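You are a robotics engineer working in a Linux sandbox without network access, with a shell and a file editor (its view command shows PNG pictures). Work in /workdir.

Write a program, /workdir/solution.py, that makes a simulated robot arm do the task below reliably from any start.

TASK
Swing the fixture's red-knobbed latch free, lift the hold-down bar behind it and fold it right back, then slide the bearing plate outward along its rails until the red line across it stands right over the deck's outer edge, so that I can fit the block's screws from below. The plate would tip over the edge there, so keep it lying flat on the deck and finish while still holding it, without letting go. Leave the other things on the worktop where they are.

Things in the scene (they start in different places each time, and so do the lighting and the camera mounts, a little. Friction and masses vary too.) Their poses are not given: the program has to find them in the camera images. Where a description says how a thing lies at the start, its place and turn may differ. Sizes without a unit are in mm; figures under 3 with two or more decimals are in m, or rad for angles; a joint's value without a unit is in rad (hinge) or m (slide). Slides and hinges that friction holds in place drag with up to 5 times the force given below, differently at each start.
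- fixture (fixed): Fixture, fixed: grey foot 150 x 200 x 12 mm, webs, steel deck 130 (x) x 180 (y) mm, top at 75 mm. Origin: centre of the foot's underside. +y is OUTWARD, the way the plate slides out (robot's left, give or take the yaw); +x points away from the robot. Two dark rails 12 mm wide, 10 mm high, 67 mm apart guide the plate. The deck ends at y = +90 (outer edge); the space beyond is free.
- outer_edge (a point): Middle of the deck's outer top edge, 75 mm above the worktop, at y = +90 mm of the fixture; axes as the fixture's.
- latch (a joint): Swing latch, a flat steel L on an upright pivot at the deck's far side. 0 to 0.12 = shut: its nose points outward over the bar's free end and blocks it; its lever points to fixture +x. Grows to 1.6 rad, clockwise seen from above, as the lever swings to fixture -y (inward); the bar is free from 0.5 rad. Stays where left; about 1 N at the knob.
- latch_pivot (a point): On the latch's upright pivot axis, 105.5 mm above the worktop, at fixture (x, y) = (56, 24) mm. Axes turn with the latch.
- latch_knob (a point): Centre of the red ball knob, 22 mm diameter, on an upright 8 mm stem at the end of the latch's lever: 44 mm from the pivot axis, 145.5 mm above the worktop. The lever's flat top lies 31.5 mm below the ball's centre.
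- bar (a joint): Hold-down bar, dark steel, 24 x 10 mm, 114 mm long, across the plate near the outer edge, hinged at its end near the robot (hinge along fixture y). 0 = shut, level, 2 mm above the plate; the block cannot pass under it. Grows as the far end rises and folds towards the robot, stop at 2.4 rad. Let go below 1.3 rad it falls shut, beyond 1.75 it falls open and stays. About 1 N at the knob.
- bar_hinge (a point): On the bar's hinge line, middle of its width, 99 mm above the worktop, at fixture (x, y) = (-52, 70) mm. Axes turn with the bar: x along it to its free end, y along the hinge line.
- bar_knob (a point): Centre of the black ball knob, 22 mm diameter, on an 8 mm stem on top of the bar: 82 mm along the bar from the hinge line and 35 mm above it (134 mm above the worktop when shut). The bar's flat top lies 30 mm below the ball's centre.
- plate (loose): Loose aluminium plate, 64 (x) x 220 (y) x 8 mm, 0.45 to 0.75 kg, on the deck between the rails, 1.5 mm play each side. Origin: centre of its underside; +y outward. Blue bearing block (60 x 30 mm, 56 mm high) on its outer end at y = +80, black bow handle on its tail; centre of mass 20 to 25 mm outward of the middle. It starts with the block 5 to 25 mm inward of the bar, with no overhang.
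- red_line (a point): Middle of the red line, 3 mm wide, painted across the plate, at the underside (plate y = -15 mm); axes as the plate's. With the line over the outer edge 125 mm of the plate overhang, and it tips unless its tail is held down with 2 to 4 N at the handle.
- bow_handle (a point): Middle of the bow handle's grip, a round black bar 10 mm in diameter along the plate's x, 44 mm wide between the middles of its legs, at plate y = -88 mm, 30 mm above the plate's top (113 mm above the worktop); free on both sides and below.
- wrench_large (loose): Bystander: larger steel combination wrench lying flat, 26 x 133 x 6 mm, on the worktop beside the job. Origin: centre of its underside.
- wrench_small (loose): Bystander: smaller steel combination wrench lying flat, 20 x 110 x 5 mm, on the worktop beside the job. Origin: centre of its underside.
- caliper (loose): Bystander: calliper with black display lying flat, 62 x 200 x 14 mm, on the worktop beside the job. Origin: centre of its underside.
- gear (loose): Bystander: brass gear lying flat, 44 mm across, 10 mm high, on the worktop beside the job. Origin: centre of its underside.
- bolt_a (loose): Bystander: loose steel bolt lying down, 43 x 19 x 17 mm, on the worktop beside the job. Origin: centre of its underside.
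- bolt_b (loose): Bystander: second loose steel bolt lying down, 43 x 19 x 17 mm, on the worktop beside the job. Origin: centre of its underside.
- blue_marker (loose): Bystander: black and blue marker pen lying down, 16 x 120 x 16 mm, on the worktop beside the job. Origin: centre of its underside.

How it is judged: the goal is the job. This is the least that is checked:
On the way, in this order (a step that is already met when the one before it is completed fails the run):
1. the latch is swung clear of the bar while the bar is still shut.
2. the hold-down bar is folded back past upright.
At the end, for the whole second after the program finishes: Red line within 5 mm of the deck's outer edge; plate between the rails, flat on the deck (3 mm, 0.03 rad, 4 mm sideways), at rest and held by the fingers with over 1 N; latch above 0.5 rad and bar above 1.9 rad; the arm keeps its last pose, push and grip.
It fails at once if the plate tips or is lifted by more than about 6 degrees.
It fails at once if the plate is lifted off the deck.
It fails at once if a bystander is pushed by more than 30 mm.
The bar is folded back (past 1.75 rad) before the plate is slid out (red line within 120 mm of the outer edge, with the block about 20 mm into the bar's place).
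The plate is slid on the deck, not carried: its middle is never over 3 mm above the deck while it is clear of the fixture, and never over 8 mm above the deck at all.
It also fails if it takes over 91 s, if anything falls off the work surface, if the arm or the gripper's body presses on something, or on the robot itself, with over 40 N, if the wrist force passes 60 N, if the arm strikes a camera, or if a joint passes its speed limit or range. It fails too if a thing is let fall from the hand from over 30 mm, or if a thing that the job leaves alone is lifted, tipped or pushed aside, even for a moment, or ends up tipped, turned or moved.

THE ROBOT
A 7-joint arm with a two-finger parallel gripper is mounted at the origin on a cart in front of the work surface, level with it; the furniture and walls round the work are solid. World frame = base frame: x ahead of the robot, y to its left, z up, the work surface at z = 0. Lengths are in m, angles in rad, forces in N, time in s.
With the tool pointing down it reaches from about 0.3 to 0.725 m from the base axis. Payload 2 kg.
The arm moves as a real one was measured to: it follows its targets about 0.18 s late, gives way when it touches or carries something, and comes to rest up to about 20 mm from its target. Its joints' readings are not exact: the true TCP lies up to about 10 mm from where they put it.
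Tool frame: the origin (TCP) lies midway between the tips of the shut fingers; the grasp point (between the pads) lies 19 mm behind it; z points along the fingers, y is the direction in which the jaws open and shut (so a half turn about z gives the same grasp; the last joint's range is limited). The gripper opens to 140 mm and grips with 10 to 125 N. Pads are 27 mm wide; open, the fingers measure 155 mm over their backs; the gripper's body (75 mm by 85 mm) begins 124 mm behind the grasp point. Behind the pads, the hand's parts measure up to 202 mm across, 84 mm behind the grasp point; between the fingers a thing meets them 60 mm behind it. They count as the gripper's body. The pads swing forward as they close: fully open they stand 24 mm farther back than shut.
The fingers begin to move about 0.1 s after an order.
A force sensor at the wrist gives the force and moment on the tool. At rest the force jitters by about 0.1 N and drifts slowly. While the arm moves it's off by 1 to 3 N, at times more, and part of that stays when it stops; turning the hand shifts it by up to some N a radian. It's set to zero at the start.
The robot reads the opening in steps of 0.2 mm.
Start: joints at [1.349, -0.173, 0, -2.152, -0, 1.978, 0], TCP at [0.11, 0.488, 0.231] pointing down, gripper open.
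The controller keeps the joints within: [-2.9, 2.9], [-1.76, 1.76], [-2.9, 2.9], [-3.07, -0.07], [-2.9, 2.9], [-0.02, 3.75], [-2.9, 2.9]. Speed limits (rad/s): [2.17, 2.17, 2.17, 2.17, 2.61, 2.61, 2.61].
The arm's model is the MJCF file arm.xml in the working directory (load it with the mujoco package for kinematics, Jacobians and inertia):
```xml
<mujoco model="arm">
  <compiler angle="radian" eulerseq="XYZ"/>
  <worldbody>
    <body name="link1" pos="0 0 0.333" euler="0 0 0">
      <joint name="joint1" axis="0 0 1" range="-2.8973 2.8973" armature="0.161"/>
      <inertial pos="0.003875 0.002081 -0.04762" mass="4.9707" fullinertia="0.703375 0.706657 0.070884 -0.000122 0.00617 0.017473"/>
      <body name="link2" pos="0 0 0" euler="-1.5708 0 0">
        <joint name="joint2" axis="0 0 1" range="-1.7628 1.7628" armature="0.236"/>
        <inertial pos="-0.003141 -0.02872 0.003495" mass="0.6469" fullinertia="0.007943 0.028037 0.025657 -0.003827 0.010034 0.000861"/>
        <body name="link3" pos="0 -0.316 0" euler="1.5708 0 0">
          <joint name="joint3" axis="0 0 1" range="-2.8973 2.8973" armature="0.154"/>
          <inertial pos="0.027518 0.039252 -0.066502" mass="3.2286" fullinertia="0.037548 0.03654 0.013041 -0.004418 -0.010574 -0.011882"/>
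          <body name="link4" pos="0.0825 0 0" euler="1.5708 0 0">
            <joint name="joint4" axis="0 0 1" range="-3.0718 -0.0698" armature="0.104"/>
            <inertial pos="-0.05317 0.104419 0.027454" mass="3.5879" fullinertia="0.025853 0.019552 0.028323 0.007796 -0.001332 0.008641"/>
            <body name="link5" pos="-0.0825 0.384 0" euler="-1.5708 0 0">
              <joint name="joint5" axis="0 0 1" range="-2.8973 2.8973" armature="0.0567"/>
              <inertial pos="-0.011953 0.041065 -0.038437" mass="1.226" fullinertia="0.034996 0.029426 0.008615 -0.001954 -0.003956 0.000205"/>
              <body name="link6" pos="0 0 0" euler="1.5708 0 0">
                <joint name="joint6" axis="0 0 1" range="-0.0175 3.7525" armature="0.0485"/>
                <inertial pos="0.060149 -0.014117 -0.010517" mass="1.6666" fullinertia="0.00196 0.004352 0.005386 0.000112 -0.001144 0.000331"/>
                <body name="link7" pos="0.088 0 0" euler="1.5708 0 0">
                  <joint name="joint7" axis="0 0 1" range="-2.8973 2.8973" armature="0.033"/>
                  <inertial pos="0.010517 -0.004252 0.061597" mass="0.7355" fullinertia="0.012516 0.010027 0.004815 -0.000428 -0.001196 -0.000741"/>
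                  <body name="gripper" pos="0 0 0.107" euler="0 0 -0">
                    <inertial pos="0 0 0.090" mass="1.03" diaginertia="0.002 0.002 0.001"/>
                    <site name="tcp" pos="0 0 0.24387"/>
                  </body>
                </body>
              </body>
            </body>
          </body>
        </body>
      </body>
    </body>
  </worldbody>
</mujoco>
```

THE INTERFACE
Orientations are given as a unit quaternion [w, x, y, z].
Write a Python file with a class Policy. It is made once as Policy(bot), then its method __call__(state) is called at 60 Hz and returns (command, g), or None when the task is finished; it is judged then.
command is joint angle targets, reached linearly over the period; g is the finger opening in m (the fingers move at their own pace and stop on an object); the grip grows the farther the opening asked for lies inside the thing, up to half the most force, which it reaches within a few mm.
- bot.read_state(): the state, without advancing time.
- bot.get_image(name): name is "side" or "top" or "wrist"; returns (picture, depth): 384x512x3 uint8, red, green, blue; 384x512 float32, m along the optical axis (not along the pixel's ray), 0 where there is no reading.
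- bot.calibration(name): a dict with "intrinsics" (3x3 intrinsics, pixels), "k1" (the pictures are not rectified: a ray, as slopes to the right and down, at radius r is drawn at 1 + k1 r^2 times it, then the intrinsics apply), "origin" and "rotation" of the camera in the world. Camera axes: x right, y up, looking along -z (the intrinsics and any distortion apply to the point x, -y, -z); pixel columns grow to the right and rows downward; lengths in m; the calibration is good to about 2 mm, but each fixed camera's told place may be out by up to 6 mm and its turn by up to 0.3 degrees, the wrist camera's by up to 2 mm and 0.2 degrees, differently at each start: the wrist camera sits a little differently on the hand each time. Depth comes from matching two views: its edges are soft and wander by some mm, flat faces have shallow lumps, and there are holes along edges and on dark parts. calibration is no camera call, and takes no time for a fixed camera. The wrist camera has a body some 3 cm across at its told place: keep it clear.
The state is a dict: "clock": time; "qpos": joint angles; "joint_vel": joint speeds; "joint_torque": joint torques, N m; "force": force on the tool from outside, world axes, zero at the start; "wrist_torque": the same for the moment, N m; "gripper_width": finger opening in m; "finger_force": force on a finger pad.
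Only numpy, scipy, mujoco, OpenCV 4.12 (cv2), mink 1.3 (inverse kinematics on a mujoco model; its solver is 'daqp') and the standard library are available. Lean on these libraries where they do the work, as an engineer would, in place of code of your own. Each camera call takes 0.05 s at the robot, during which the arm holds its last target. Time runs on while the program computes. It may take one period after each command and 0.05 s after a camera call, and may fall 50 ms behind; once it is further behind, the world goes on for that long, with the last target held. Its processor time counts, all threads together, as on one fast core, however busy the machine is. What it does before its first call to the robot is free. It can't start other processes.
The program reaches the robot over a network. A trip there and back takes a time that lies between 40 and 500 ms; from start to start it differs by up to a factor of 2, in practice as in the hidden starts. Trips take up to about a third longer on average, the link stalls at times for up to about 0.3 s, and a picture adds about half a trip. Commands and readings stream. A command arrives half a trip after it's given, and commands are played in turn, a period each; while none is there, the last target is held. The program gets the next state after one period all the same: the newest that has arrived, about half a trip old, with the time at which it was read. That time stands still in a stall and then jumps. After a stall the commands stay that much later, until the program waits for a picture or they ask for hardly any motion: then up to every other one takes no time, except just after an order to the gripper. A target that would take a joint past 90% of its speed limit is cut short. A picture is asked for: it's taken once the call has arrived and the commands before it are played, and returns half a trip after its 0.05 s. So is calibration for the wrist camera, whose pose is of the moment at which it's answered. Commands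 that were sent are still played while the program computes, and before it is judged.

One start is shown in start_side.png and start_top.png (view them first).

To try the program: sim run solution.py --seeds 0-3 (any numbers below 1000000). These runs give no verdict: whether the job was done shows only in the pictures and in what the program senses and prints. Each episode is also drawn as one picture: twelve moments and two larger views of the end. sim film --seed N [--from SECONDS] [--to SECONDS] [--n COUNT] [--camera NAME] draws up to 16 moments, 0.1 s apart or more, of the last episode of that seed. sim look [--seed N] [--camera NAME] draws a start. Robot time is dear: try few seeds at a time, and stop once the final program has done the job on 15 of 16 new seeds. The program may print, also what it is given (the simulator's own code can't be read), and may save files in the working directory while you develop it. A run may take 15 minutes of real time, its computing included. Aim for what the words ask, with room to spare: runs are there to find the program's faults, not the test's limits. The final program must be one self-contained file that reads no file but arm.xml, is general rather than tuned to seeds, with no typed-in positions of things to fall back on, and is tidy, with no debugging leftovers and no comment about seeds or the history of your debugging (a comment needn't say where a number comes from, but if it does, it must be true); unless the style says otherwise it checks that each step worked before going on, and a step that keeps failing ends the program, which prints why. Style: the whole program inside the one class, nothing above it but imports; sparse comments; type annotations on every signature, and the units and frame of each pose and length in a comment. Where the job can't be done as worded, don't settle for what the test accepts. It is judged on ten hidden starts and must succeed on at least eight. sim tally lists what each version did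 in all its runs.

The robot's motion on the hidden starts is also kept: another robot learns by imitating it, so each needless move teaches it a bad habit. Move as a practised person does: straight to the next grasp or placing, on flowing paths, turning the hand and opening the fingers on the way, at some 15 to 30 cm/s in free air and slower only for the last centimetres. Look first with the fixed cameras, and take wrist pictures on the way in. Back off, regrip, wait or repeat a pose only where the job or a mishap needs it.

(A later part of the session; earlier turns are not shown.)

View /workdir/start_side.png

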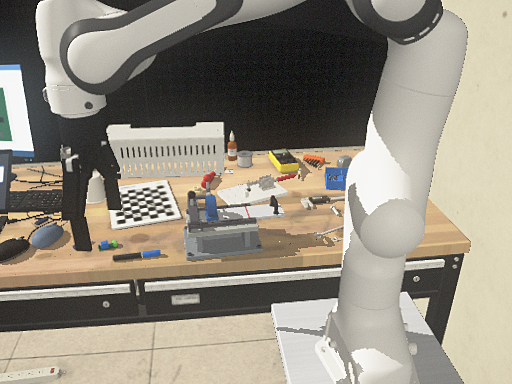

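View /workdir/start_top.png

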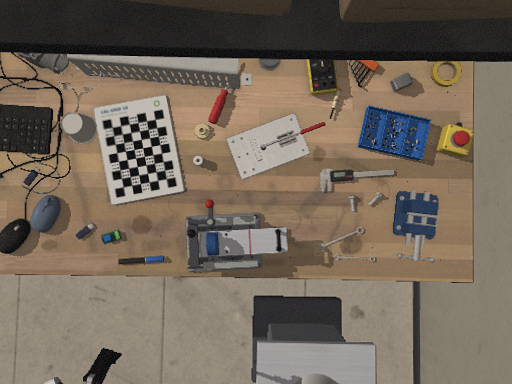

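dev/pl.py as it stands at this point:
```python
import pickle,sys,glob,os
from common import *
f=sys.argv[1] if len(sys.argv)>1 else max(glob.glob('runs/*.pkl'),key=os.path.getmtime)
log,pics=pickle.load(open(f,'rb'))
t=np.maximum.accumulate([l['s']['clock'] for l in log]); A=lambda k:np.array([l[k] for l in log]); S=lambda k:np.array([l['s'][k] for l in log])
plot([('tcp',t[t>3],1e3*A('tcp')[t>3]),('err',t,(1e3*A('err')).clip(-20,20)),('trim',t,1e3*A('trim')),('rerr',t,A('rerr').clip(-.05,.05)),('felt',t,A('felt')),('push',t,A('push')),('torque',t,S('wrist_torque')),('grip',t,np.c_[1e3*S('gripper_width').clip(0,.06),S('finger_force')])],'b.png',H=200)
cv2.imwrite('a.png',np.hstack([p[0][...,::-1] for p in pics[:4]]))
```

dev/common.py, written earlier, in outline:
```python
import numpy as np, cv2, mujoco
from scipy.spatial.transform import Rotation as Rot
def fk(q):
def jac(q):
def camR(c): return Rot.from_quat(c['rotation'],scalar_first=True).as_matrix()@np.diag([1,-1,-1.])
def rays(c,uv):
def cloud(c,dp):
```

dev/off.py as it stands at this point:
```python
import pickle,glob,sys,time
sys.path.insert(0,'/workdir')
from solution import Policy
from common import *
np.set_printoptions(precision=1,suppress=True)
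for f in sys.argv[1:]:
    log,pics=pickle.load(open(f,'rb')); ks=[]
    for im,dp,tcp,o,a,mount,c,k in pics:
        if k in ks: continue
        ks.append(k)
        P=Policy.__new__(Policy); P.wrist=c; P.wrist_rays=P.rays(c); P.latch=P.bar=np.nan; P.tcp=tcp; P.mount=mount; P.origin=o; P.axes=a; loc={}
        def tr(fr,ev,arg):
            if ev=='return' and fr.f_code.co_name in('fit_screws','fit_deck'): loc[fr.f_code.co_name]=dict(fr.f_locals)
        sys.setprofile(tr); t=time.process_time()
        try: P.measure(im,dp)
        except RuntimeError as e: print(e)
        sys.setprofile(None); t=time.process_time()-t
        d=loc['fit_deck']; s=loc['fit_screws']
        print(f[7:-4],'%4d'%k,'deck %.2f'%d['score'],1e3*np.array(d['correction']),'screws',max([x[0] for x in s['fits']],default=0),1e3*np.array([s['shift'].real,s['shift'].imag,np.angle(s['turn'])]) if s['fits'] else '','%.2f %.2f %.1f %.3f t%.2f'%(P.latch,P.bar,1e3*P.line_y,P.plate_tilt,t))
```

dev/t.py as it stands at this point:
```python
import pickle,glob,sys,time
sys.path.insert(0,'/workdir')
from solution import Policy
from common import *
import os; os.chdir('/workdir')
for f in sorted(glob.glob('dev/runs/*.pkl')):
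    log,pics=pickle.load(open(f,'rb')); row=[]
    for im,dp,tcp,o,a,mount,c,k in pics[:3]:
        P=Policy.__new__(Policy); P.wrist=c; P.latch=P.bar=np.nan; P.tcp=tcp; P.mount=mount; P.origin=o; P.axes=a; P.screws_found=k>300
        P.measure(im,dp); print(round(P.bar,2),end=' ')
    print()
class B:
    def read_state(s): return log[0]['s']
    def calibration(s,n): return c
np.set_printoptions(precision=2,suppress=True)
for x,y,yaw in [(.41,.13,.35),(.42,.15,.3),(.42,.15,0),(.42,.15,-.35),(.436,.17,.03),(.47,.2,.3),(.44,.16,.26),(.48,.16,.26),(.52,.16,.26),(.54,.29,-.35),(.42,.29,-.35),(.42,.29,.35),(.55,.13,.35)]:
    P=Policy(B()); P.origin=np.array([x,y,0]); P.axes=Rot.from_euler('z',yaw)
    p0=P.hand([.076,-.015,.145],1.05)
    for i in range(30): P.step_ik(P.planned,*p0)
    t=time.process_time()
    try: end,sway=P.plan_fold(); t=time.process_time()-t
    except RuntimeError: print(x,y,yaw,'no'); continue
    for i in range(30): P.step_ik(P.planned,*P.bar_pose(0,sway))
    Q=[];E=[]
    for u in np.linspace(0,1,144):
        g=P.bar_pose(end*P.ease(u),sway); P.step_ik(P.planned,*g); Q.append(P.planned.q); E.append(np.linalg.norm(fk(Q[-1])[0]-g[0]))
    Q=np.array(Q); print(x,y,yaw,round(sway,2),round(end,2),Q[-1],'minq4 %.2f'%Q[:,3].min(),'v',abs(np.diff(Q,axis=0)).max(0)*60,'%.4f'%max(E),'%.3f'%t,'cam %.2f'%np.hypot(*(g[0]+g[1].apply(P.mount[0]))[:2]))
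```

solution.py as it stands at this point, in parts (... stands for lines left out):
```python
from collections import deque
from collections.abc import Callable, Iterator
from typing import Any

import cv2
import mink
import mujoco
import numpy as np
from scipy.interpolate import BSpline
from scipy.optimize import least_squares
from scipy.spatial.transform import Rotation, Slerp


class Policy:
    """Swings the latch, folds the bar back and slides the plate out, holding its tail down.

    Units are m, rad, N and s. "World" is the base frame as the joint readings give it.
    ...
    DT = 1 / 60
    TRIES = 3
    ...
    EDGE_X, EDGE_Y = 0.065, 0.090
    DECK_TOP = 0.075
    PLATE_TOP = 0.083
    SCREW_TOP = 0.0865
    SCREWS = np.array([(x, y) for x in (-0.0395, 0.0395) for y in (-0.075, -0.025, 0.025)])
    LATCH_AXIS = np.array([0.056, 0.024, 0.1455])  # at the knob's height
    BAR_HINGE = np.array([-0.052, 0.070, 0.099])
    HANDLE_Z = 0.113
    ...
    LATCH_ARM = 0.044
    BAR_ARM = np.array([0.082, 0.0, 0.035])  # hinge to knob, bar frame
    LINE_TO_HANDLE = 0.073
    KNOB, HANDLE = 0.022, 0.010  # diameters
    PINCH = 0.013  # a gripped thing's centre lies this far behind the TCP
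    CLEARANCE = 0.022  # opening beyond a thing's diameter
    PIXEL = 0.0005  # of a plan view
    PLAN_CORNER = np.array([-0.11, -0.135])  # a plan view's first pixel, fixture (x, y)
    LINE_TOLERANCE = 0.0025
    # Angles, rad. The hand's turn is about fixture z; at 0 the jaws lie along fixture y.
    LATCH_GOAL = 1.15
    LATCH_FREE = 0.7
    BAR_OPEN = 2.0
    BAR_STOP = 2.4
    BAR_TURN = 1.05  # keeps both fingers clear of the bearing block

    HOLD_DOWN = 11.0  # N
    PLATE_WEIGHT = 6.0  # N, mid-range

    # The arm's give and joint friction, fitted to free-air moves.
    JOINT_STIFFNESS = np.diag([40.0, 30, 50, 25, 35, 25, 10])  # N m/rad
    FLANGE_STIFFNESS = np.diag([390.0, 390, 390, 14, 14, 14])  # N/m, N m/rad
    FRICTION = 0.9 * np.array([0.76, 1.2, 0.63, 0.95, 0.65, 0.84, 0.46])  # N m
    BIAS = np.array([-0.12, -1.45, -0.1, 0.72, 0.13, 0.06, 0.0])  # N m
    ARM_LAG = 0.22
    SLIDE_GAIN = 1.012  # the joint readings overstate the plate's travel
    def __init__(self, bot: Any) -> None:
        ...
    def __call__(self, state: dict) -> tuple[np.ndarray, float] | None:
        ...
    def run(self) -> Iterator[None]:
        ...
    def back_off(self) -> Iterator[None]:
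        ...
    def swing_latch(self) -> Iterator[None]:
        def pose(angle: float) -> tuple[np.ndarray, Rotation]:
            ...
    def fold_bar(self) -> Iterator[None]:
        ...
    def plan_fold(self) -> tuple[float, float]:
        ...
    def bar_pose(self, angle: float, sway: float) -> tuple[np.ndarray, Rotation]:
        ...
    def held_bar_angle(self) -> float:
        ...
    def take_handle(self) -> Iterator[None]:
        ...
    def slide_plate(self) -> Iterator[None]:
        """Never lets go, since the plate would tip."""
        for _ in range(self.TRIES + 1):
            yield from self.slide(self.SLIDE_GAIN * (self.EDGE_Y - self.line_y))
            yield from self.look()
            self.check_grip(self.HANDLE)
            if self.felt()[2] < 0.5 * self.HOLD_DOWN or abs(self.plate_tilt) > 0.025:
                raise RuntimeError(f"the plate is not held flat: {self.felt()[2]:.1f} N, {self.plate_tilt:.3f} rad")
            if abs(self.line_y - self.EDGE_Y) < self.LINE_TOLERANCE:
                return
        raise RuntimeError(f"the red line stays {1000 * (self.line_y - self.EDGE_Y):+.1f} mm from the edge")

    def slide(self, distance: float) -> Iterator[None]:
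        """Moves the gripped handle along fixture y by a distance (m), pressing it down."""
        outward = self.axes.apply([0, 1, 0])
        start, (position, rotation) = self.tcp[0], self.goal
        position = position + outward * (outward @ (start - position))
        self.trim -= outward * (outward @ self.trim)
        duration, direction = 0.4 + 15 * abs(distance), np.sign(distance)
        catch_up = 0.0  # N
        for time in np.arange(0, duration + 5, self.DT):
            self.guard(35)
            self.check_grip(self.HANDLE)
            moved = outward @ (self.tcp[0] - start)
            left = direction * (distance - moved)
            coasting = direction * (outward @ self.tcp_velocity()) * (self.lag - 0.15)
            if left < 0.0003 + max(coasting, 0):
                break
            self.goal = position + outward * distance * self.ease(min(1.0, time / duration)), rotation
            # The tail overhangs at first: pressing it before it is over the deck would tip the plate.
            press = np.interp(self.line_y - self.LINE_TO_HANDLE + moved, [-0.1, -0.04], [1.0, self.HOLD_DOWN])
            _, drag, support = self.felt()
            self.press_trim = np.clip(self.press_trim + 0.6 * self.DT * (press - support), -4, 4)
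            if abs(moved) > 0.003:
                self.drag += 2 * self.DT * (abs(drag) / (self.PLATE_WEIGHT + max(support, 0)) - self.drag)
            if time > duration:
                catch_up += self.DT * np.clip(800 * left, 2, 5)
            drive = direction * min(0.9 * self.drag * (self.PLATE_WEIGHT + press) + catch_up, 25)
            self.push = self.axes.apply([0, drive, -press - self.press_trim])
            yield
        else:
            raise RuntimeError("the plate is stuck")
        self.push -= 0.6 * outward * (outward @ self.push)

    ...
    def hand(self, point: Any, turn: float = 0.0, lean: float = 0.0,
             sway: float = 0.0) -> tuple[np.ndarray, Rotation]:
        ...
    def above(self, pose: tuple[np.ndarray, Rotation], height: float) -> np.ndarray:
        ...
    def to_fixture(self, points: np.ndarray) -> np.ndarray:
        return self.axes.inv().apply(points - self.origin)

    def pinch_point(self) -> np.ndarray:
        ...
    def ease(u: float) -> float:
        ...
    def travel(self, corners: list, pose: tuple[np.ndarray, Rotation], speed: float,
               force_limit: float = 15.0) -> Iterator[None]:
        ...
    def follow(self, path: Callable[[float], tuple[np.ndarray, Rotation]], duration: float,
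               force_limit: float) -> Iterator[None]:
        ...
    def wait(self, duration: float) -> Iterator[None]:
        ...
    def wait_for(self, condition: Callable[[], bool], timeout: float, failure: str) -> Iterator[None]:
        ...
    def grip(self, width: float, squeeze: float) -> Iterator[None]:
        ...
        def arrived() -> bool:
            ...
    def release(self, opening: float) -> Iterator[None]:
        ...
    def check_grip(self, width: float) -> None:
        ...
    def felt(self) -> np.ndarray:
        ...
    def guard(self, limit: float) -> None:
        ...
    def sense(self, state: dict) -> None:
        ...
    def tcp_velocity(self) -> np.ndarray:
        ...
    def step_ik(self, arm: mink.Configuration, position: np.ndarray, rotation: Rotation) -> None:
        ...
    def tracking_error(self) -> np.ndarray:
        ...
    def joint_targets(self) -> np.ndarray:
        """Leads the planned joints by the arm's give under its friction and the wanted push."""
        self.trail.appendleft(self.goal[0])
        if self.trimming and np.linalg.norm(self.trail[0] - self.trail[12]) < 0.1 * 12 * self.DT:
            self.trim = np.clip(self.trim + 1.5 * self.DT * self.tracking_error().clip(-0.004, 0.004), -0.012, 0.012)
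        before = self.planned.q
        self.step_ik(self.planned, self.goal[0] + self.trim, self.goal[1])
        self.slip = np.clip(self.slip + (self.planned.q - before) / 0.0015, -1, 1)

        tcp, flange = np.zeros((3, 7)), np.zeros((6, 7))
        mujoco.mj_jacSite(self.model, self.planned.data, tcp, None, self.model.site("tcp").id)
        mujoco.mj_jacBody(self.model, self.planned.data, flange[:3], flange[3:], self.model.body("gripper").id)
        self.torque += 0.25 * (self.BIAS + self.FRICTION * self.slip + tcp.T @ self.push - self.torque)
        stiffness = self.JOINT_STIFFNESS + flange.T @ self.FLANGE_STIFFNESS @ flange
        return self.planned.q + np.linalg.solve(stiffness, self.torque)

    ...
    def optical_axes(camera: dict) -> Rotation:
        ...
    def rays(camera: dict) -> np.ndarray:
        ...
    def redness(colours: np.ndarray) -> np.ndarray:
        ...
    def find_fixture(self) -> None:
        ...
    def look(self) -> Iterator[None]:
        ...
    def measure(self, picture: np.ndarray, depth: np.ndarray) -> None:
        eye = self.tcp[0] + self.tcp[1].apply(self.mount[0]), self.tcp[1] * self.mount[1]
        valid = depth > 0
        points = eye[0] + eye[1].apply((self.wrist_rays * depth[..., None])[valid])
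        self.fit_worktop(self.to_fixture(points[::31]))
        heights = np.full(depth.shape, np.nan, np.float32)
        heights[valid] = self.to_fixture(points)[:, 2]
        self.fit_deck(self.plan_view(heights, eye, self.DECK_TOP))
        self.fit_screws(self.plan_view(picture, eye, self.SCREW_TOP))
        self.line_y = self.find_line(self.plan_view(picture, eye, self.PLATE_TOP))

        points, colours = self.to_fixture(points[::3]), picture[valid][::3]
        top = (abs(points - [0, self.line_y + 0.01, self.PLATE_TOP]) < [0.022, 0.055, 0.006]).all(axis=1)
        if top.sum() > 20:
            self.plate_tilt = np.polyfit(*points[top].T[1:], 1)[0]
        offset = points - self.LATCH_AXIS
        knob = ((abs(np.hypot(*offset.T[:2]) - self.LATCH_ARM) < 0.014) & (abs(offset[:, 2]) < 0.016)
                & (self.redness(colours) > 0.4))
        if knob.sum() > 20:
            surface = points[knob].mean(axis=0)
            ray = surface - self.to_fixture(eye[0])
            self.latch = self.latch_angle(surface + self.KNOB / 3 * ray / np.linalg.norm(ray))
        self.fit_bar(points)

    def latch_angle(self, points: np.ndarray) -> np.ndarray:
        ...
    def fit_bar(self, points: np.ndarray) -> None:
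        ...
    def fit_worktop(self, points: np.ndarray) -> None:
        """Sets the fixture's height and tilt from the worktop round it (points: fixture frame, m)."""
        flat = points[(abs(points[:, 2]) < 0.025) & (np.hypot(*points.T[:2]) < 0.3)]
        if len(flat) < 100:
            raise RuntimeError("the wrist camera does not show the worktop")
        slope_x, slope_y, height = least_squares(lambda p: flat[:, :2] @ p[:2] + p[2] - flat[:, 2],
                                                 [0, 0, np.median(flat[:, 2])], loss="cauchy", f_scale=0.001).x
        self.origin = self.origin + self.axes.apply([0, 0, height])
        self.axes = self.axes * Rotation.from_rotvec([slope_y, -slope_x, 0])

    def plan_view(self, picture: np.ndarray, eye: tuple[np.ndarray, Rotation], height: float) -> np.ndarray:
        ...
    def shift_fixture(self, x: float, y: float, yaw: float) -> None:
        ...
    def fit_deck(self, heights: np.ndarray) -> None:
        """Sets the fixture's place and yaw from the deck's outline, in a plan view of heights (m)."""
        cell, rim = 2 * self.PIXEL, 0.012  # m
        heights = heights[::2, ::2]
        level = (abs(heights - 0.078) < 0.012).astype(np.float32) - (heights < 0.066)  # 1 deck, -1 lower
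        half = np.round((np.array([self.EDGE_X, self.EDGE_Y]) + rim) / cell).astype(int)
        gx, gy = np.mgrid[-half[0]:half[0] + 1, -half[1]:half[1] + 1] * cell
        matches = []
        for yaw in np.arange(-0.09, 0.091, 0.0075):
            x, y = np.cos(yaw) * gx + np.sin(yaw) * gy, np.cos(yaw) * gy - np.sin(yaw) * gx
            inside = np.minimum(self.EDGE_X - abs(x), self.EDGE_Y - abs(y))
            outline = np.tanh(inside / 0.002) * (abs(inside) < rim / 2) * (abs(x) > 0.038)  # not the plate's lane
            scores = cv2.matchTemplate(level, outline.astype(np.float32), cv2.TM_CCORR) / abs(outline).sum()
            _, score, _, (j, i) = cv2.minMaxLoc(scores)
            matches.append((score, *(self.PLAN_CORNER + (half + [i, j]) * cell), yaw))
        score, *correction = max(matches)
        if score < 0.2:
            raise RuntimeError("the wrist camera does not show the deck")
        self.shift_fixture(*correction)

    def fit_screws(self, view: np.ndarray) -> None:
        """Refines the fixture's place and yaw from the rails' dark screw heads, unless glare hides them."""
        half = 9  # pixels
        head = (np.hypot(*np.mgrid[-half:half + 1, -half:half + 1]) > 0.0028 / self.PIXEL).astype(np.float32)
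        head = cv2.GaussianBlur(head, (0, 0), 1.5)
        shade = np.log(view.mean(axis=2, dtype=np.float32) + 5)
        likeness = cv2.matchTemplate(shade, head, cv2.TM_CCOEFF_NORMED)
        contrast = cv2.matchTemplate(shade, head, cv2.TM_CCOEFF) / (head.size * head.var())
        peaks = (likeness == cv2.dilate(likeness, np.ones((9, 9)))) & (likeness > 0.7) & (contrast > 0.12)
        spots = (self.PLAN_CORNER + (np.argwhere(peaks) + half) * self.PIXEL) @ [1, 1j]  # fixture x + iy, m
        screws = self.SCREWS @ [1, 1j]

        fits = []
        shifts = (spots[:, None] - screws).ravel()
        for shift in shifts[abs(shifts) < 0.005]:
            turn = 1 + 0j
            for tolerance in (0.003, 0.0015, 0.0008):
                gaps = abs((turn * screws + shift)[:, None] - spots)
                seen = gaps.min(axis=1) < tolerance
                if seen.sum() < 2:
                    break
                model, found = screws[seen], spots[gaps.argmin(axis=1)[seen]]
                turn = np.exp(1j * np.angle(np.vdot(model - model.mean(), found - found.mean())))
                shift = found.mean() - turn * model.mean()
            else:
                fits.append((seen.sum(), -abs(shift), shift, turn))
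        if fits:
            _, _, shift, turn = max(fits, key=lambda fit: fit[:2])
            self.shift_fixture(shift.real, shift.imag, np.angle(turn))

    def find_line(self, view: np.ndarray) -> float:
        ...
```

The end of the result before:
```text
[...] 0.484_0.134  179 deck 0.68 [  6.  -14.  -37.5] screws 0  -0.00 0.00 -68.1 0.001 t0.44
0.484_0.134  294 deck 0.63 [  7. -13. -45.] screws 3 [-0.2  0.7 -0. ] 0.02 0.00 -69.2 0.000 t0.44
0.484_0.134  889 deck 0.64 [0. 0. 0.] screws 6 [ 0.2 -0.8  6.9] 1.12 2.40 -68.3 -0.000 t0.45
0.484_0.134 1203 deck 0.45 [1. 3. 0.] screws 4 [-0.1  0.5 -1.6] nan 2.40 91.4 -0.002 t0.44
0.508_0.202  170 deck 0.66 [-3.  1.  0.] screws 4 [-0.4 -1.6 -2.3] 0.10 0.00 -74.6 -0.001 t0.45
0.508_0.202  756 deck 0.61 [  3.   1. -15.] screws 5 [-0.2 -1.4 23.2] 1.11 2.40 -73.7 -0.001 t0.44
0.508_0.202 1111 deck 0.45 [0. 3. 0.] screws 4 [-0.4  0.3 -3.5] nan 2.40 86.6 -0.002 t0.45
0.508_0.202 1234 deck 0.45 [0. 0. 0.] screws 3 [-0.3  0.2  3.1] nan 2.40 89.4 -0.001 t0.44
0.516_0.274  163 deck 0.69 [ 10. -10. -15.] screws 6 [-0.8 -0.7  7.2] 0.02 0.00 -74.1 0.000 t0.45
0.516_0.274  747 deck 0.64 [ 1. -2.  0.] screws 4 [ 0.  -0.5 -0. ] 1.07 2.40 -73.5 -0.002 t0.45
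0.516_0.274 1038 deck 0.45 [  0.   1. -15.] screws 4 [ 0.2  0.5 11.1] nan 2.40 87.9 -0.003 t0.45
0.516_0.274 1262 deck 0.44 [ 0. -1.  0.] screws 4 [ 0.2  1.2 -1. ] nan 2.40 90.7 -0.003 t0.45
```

```bash
cd /workdir; python - <<'E'
s=open('solution.py').read()
def rep(a,b):
    global s
    assert s.count(a)==1,a
    s=s.replace(a,b)
rep("(0.003, 0.0015, 0.0008)","(0.004, 0.002, 0.001)")
rep("        return self.axes.inv().apply(points - self.origin)","        return (points - self.origin) @ self.axes.as_matrix()")
rep("eye[0] + eye[1].apply((self.wrist_rays * depth[..., None])[valid])","eye[0] + (self.wrist_rays * depth[..., None])[valid] @ eye[1].as_matrix().T")
rep("np.arange(-0.09, 0.091, 0.0075)","np.linspace(-0.09, 0.09, 19)")
rep("""        gx, gy = np.mgrid[-half[0]:half[0] + 1, -half[1]:half[1] + 1] * cell
""","""        gx, gy = (np.mgrid[-half[0]:half[0] + 1, -half[1]:half[1] + 1] * cell).astype(np.float32)
""")
open('solution.py','w').write(s)
E
cd dev; python - <<'E'
import cProfile,pstats,sys,pickle
sys.path.insert(0,'/workdir')
from solution import Policy
import numpy as np
log,pics=pickle.load(open('runs/r_0.436_0.170.pkl','rb'))
im,dp,tcp,o,a,mount,c,k=pics[1]
P=Policy.__new__(Policy); P.wrist=c; P.wrist_rays=P.rays(c); P.latch=P.bar=np.nan; P.tcp=tcp; P.mount=mount; P.origin=o; P.axes=a
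P.measure(im,dp)
cProfile.run('P.measure(im,dp)','/tmp/p'); pstats.Stats('/tmp/p').sort_stats('cumtime').print_stats(12)
E
cp tail.py tail_fault.py; cat >> tail_fault.py <<'E'
_Q=Policy
class Policy(_Q):
    SLIDE_GAIN=1.05
    n=0
    def bar_pose(self,a,s):
        p,r=super().bar_pose(a,s)
        if self.n==0 and self.state['finger_force']>3 and a>0.5: self.n=1; self.opening=0.044
        return p,r
    def fit_screws(self,v):
        o,a=self.origin,self.axes; super().fit_screws(v); print('  screws would add',(1e3*a.inv().apply(self.origin-o)).round(1)); self.origin,self.axes=o,a
E
cat ../solution.py tail_fault.py > fault.py; cd ..; sim run dev/fault.py --seeds 12; cd dev; python pl.py
```

View /workdir/dev/b.png

```text
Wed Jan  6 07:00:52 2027    /tmp/p

         3402 function calls (3397 primitive calls) in 0.100 seconds

   Ordered by: cumulative time
   List reduced from 266 to 12 due to restriction <12>

   ncalls  tottime  percall  cumtime  percall filename:lineno(function)
        1    0.000    0.000    0.100    0.100 {built-in method builtins.exec}
        1    0.000    0.000    0.100    0.100 <string>:1(<module>)
        1    0.015    0.015    0.100    0.100 /workdir/solution.py:445(measure)
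        1    0.007    0.007    0.045    0.045 /workdir/solution.py:512(fit_deck)
       21    0.041    0.002    0.041    0.002 {matchTemplate}
        1    0.001    0.001    0.013    0.013 /workdir/solution.py:532(fit_screws)
      181    0.009    0.000    0.009    0.000 {method 'reduce' of 'numpy.ufunc' objects}
        3    0.000    0.000    0.007    0.002 /workdir/solution.py:497(plan_view)
        1    0.000    0.000    0.005    0.005 /workdir/solution.py:487(fit_worktop)
        4    0.005    0.001    0.005    0.001 /workdir/solution.py:265(to_fixture)
       62    0.000    0.000    0.004    0.000 {method 'mean' of 'numpy.ndarray' objects}


seed 12: ran (21.19 s, 0.36 s of it while the program computed)
  peaks (forces smoothed over 0.04 s; joint_speed as a share of its limit): {'wrist_N': 20.1, 'joint_speed': 0.6}
  printed:
    lag 0.287
    fixture [0.424 0.37  0.   ] -0.175
      screws would add [-1.3 -1.7 -0. ]
    look t=3.1 shift [ 8.  -6.  10.9] rot [-0.001 -0.018 -0.01 ] latch 0.14 bar 0.00 line -74.3 tilt -0.000 F [ 0.3 -0.4 -0.2] mu 0.25
    fold [2.4 0. ]
      screws would add [0. 0. 0.]
    look t=13.2 shift [-1.  -2.  -0.7] rot [ 0.003 -0.009  0.   ] latch 1.04 bar 2.44 line -72.5 tilt -0.008 F [ 0.2  0.9 -0.1] mu 0.25
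      screws would add [-0.5  1.2  0. ]
    look t=18.6 shift [-2.   2.  -0.6] rot [-0.002  0.008  0.01 ] latch 1.04 bar 2.40 line 96.4 tilt -0.022 F [-1.1 -9.  11.6] mu 0.79
      screws would add [-0.5  0.7 -0. ]
    look t=19.7 shift [-0.   0.   0.3] rot [-0.    -0.002  0.01 ] latch 1.04 bar 2.40 line 89.1 tilt -0.003 F [-1.5  6.  10.7] mu 0.78
    Done: the red line is -0.9 mm from the edge.
    open-finger touches [8.0, 8.02, 8.04, 8.06] 3.6
seed 12 drawn, picture: /workdir/pics/film_14_12.png
1 run
```

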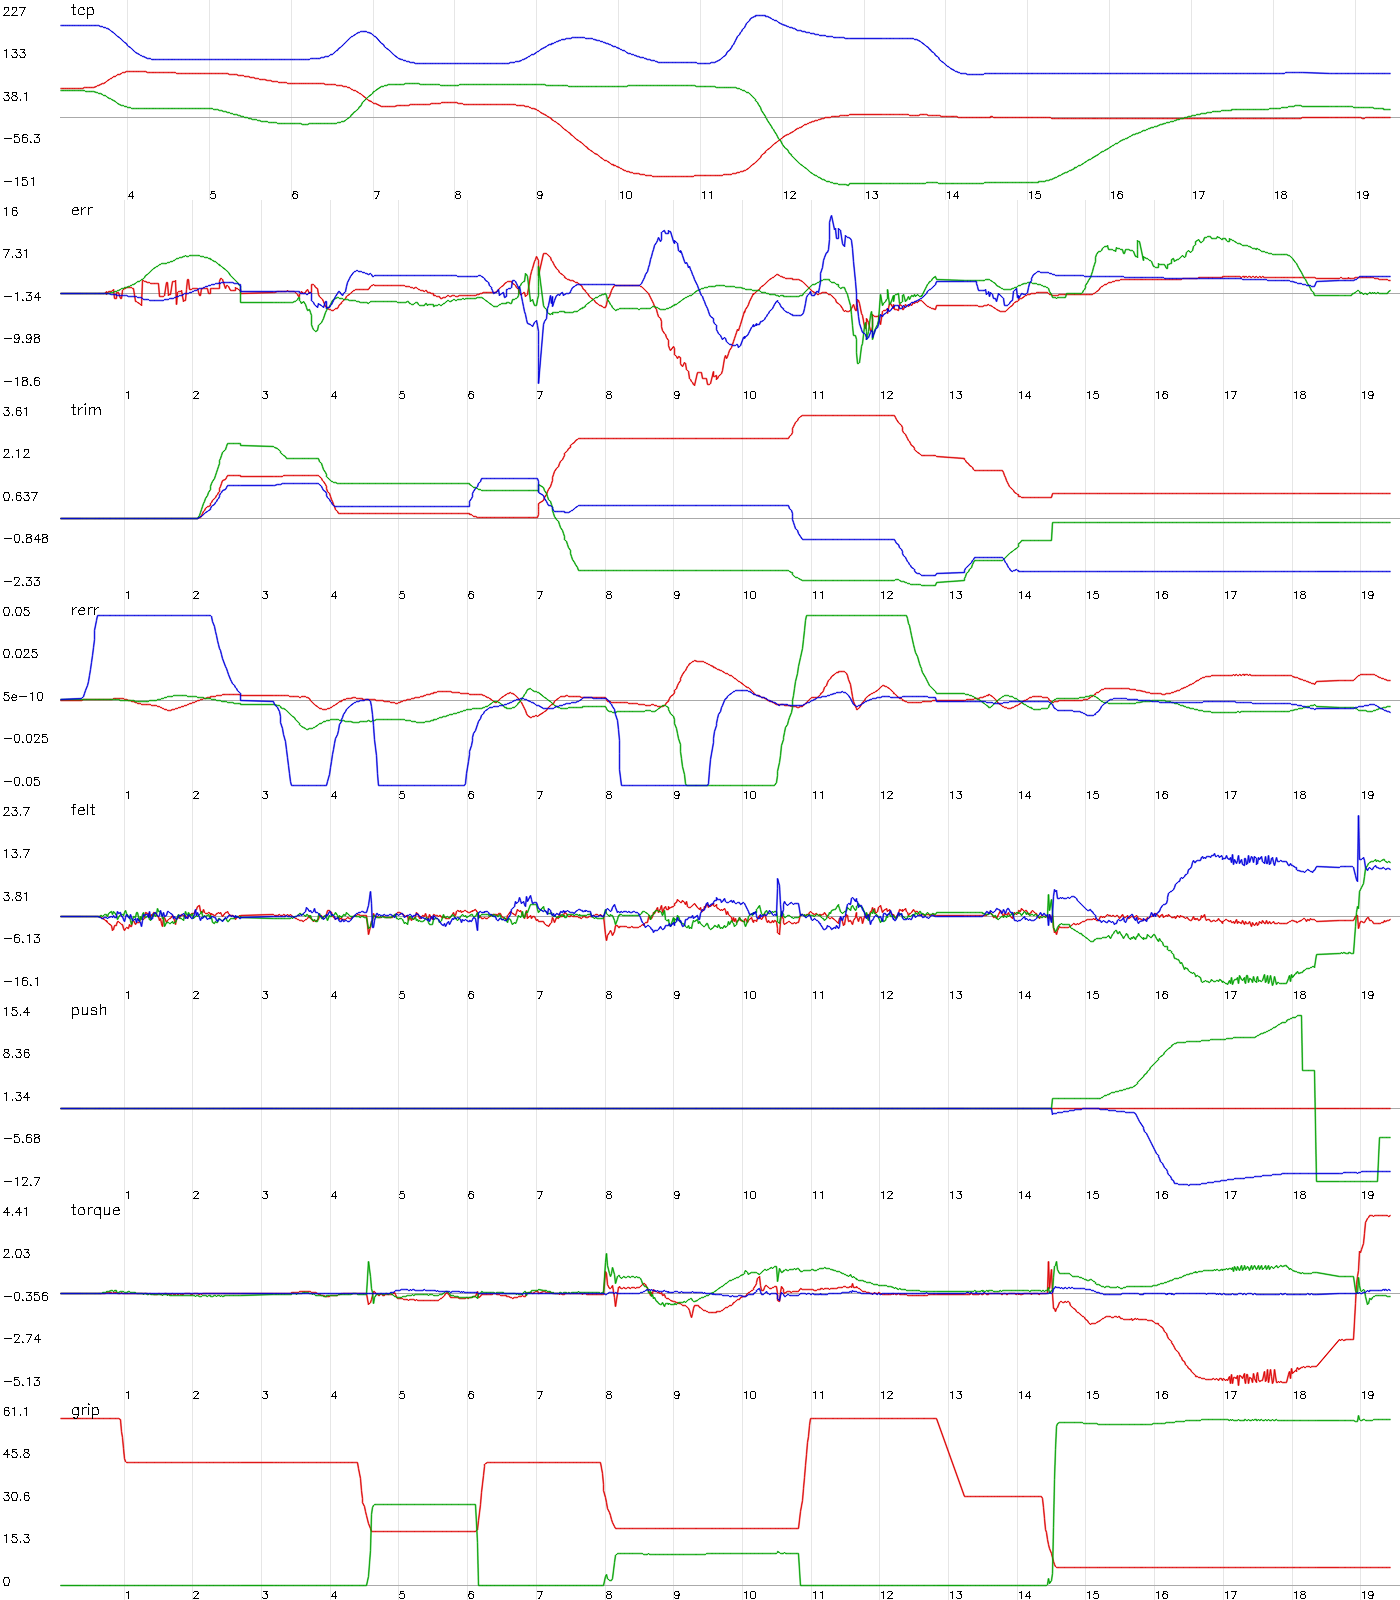

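```bash
cd /workdir/dev; cat > t.py <<'E'
import pickle,glob,sys,time
sys.path.insert(0,'/workdir')
from solution import Policy
from common import *
np.set_printoptions(precision=1,suppress=True)
log,pics=pickle.load(open('runs/r_0.424_0.370.pkl','rb')); out=[]
for im,dp,tcp,o,a,mount,c,k in pics[:3]:
    P=Policy.__new__(Policy); P.wrist=c; P.wrist_rays=P.rays(c); P.latch=P.bar=np.nan; P.tcp=tcp; P.mount=mount; P.origin=o; P.axes=a
    P.measure(im,dp); eye=tcp[0]+tcp[1].apply(mount[0]),tcp[1]*mount[1]
    Z=P.to_fixture(eye[0]+(P.wrist_rays*dp[...,None])@eye[1].as_matrix().T)[...,2]; Z=np.where(Z>.05,Z-.083,Z)
    out.append(np.vstack([im[...,::-1],cv2.applyColorMap(((Z/.02+.5).clip(0,1)*255).astype(np.uint8),cv2.COLORMAP_TURBO)]))
cv2.imwrite('c.png',np.hstack(out))
for f in sorted(glob.glob('runs/*.pkl')):
    log,_=pickle.load(open(f,'rb')); T=np.array([l['tcp'] for l in log]); ff=np.array([l['s']['finger_force'] for l in log])
    g=np.nonzero((ff[1:]>8)&(ff[:-1]<=8))[0]; i=g[1]
    R=np.array([[np.cos(1.05),np.sin(1.05)],[np.sin(1.05),-np.cos(1.05)]])
    seg=T[g[0]+60:i-3]; top=seg[:,2].argmax(); up=seg[:top]; dn=seg[top:]
    print(f,'leave',1e3*R@(up[up[:,2]<.157][-1,:2]-up[-35,:2]),'land',[ (1e3*R@(dn[dn[:,2]<z][0,:2]-[.03,.07])) for z in (.145,.134,.126)],1e3*R@(dn[-1,:2]-[.03,.07]),round(1e3*dn[-1,2],1))
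E
python t.py
```

View /workdir/dev/c.png

```text
runs/r_0.424_0.370.pkl leave [ 0.5 -4.4] land [array([-0.5, -6.6]), array([ 0.6, -5.9]), array([ 1.5, -4.9])] [ 1.9 -1.1] 119.2
runs/r_0.436_0.170.pkl leave [-0.6 -4.9] land [array([ 4.7, -3.9]), array([ 3.9, -4. ]), array([ 3. , -3.1])] [0.6 1.5] 118.8
runs/r_0.460_0.234.pkl leave [ 1.4 -3.5] land [array([ 6. , -3.1]), array([ 5.1, -3.2]), array([ 4.2, -2.8])] [0.6 1.3] 117.5
runs/r_0.468_0.206.pkl leave [-1.9 -5. ] land [array([ 1.3, -4.5]), array([ 1.7, -4.2]), array([ 1.7, -3.8])] [0.7 1.2] 116.7
runs/r_0.484_0.134.pkl leave [ 1.8 -4.2] land [array([ 6. , -0.5]), array([ 4.5, -1.6]), array([ 3.6, -1.7])] [-0.2  0.8] 117.9
runs/r_0.508_0.202.pkl leave [-2.1 -5.1] land [array([ 2.1, -4.5]), array([ 1.8, -4.6]), array([ 1.5, -4.4])] [-1.5  1.7] 118.9
runs/r_0.516_0.274.pkl leave [ 0.  -5.8] land [array([ 3.5, -4.4]), array([ 3.3, -4.4]), array([ 3. , -4.2])] [-0.2  2.2] 117.0
```

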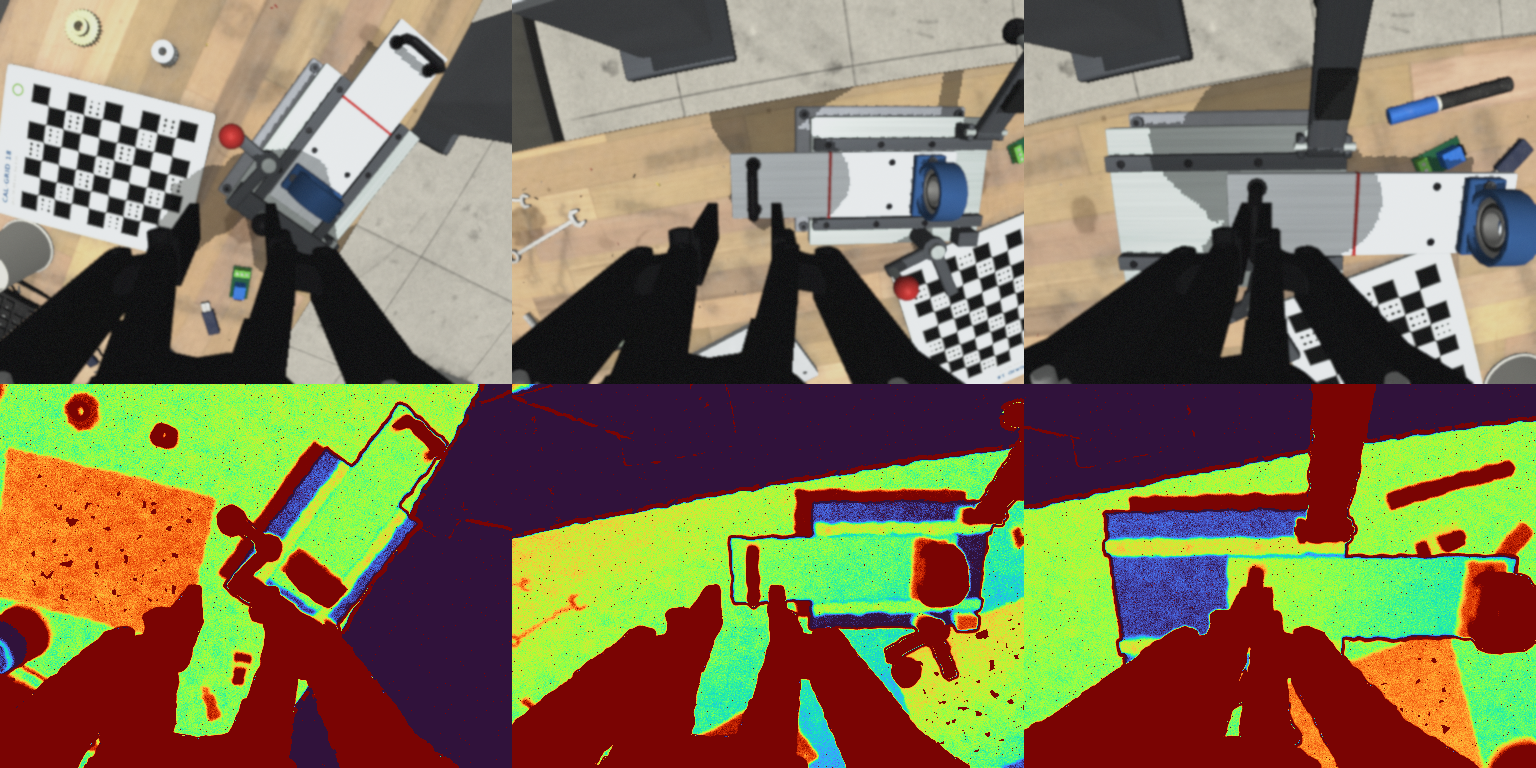

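```bash
cd /workdir; python - <<'E'
s=open('solution.py').read()
def rep(a,b):
    global s
    assert s.count(a)==1,a
    s=s.replace(a,b)
def between(a,b,new):
    global s
    i=s.index(a); j=s.index(b,i); s=s[:i]+new+s[j:]
between("        slope_x, slope_y, height = least","        self.origin = self.origin + self.axes.apply([0, 0, height])",'''        terms, z = np.column_stack([flat[:, :2], np.ones(len(flat))]), flat[:, 2]
        picks = np.random.default_rng(0).integers(len(flat), size=(300, 3))
        rises = z - (np.linalg.pinv(terms[picks]) @ z[picks, None])[..., 0] @ terms.T
        # Flat things lie on the worktop, never under it, so points below a trial plane count against it.
        rise = rises[((abs(rises) < 0.001).sum(axis=1) - 2 * (rises < -0.002).sum(axis=1)).argmax()]
        for _ in range(3):
            on = abs(rise) < 0.0015
            plane = np.linalg.lstsq(terms[on], z[on])[0]
            rise = z - terms @ plane
        slope_x, slope_y, height = plane
''')
rep("from scipy.optimize import least_squares\n","")
rep("    HOLD_DOWN = 11.0  # N\n","    HOLD_DOWN = 7.5  # N, at the handle, with no drag\n    DRAG_LEVER = 0.038 / 0.073  # the handle's height over the deck, by its distance from the edge\n")
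rep('''            press = np.interp(self.line_y - self.LINE_TO_HANDLE + moved, [-0.1, -0.04], [1.0, self.HOLD_DOWN])
''','''            press = np.interp(self.line_y - self.LINE_TO_HANDLE + moved, [-0.1, -0.02], [1.0, self.hold_down()])
''')
rep('''    def slide(self''','''    def hold_down(self) -> float:
        """Downward force (N) that balances the overhang and the sliding force, which also lifts the tail."""
        share = self.DRAG_LEVER * min(self.drag, 1.0)
        return (self.HOLD_DOWN + share * self.PLATE_WEIGHT) / (1 - share)

    def slide(self''')
rep("self.felt()[2] < 0.5 * self.HOLD_DOWN or","self.felt()[2] < self.HOLD_DOWN or")
rep("self.guard(35)","self.guard(42)")
rep("+ catch_up, 25)","+ catch_up, 32)")
rep("min(0.9 * self.drag","min(0.95 * self.drag")
rep("self.trail[0] - self.trail[12]) < 0.1 * 12 * self.DT","self.trail[0] - self.trail[20]) < 0.09 * 20 * self.DT")
open('solution.py','w').write(s)
E
cd dev; python off.py runs/r_0.424*.pkl runs/r_0.484*.pkl; cp tail.py tail_fault.py; cat >> tail_fault.py <<'E'
_Q=Policy
class Policy(_Q):
    n=0
    def __call__(self,s):
        if self.n==0 and 3<s['finger_force']<20 and self.latch>.7 and 0.25<self.held_bar_angle()<1 and abs(self.pinch_point()[1]-.07)<.01: self.n=1; self.opening=0.044
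        return super().__call__(s)
E
cat ../solution.py tail_fault.py > fault.py; cd ..; sim run dev/fault.py --seeds 12; cd dev; python pl.py
```

View /workdir/dev/b.png

```text
0.424_0.370  141 deck 0.53 [  8.  -6. -10.] screws 3 [-1.1 -2.1 16.4] 0.13 0.00 -72.4 0.002 t0.46
0.424_0.370  719 deck 0.61 [-2. -2. 10.] screws 6 [-0.3 -1.3  6.8] 1.06 2.40 -71.7 -0.000 t0.44
0.424_0.370 1027 deck 0.43 [-2.  2. 10.] screws 3 [-1.1  1.6  4. ] nan 2.40 94.8 -0.020 t0.48
0.424_0.370 1074 deck 0.44 [ 0.  0. 10.] screws 3 [-1.   0.5  0. ] nan 2.40 88.6 -0.001 t0.47
0.484_0.134  179 deck 0.68 [  6. -14. -30.] screws 0  0.02 0.00 -68.2 0.001 t0.46
0.484_0.134  294 deck 0.63 [  7. -13. -50.] screws 3 [-0.4  0.3  9.9] 0.02 0.00 -68.9 -0.000 t0.45
0.484_0.134  889 deck 0.65 [0. 0. 0.] screws 6 [ 0.3 -0.7  5.9] 1.12 2.40 -68.4 -0.000 t0.46
0.484_0.134 1203 deck 0.45 [  1.   3. -10.] screws 4 [0.  0.6 9.1] nan 2.40 91.3 -0.002 t0.47
seed 12: ran (27.29 s, 0.41 s of it while the program computed)
  peaks (forces smoothed over 0.04 s; joint_speed as a share of its limit): {'wrist_N': 25.66, 'joint_speed': 0.71}
  printed:
    lag 0.287
    fixture [0.424 0.37  0.   ] -0.175
    look t=3.1 shift [ 6.9 -8.1 10.7] rot [-0.003 -0.017  0.008] latch 0.14 bar 0.00 line -72.4 tilt 0.003 F [ 0.3 -0.4 -0.1] mu 0.25
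    fold [2.4 0. ]
    Trying again: bad grip: 44.1 mm, 0.0 N
    look t=13.4 shift [ 0.2 -0.   0.3] rot [-0.001  0.    -0.006] latch 1.12 bar 0.00 line -71.9 tilt 0.001 F [-0.9  0.2 -0.5] mu 0.25
    fold [2.4 0. ]
    look t=20.4 shift [-1.4 -1.5 -2.2] rot [-0.002  0.003  0.003] latch 1.08 bar 2.44 line -71.3 tilt 0.001 F [1.  1.  0.5] mu 0.25
    look t=25.8 shift [-1.7  5.1  1.1] rot [ 0.005 -0.002  0.003] latch 1.08 bar 2.40 line 88.2 tilt -0.001 F [-0.2 -8.5 16.3] mu 0.72
    Done: the red line is -1.8 mm from the edge.
    open-finger touches [7.98, 7.99, 8.01, 8.03, 15.3, 15.32] 4.0
seed 12 drawn, picture: /workdir/pics/film_15_12.png
1 run
```

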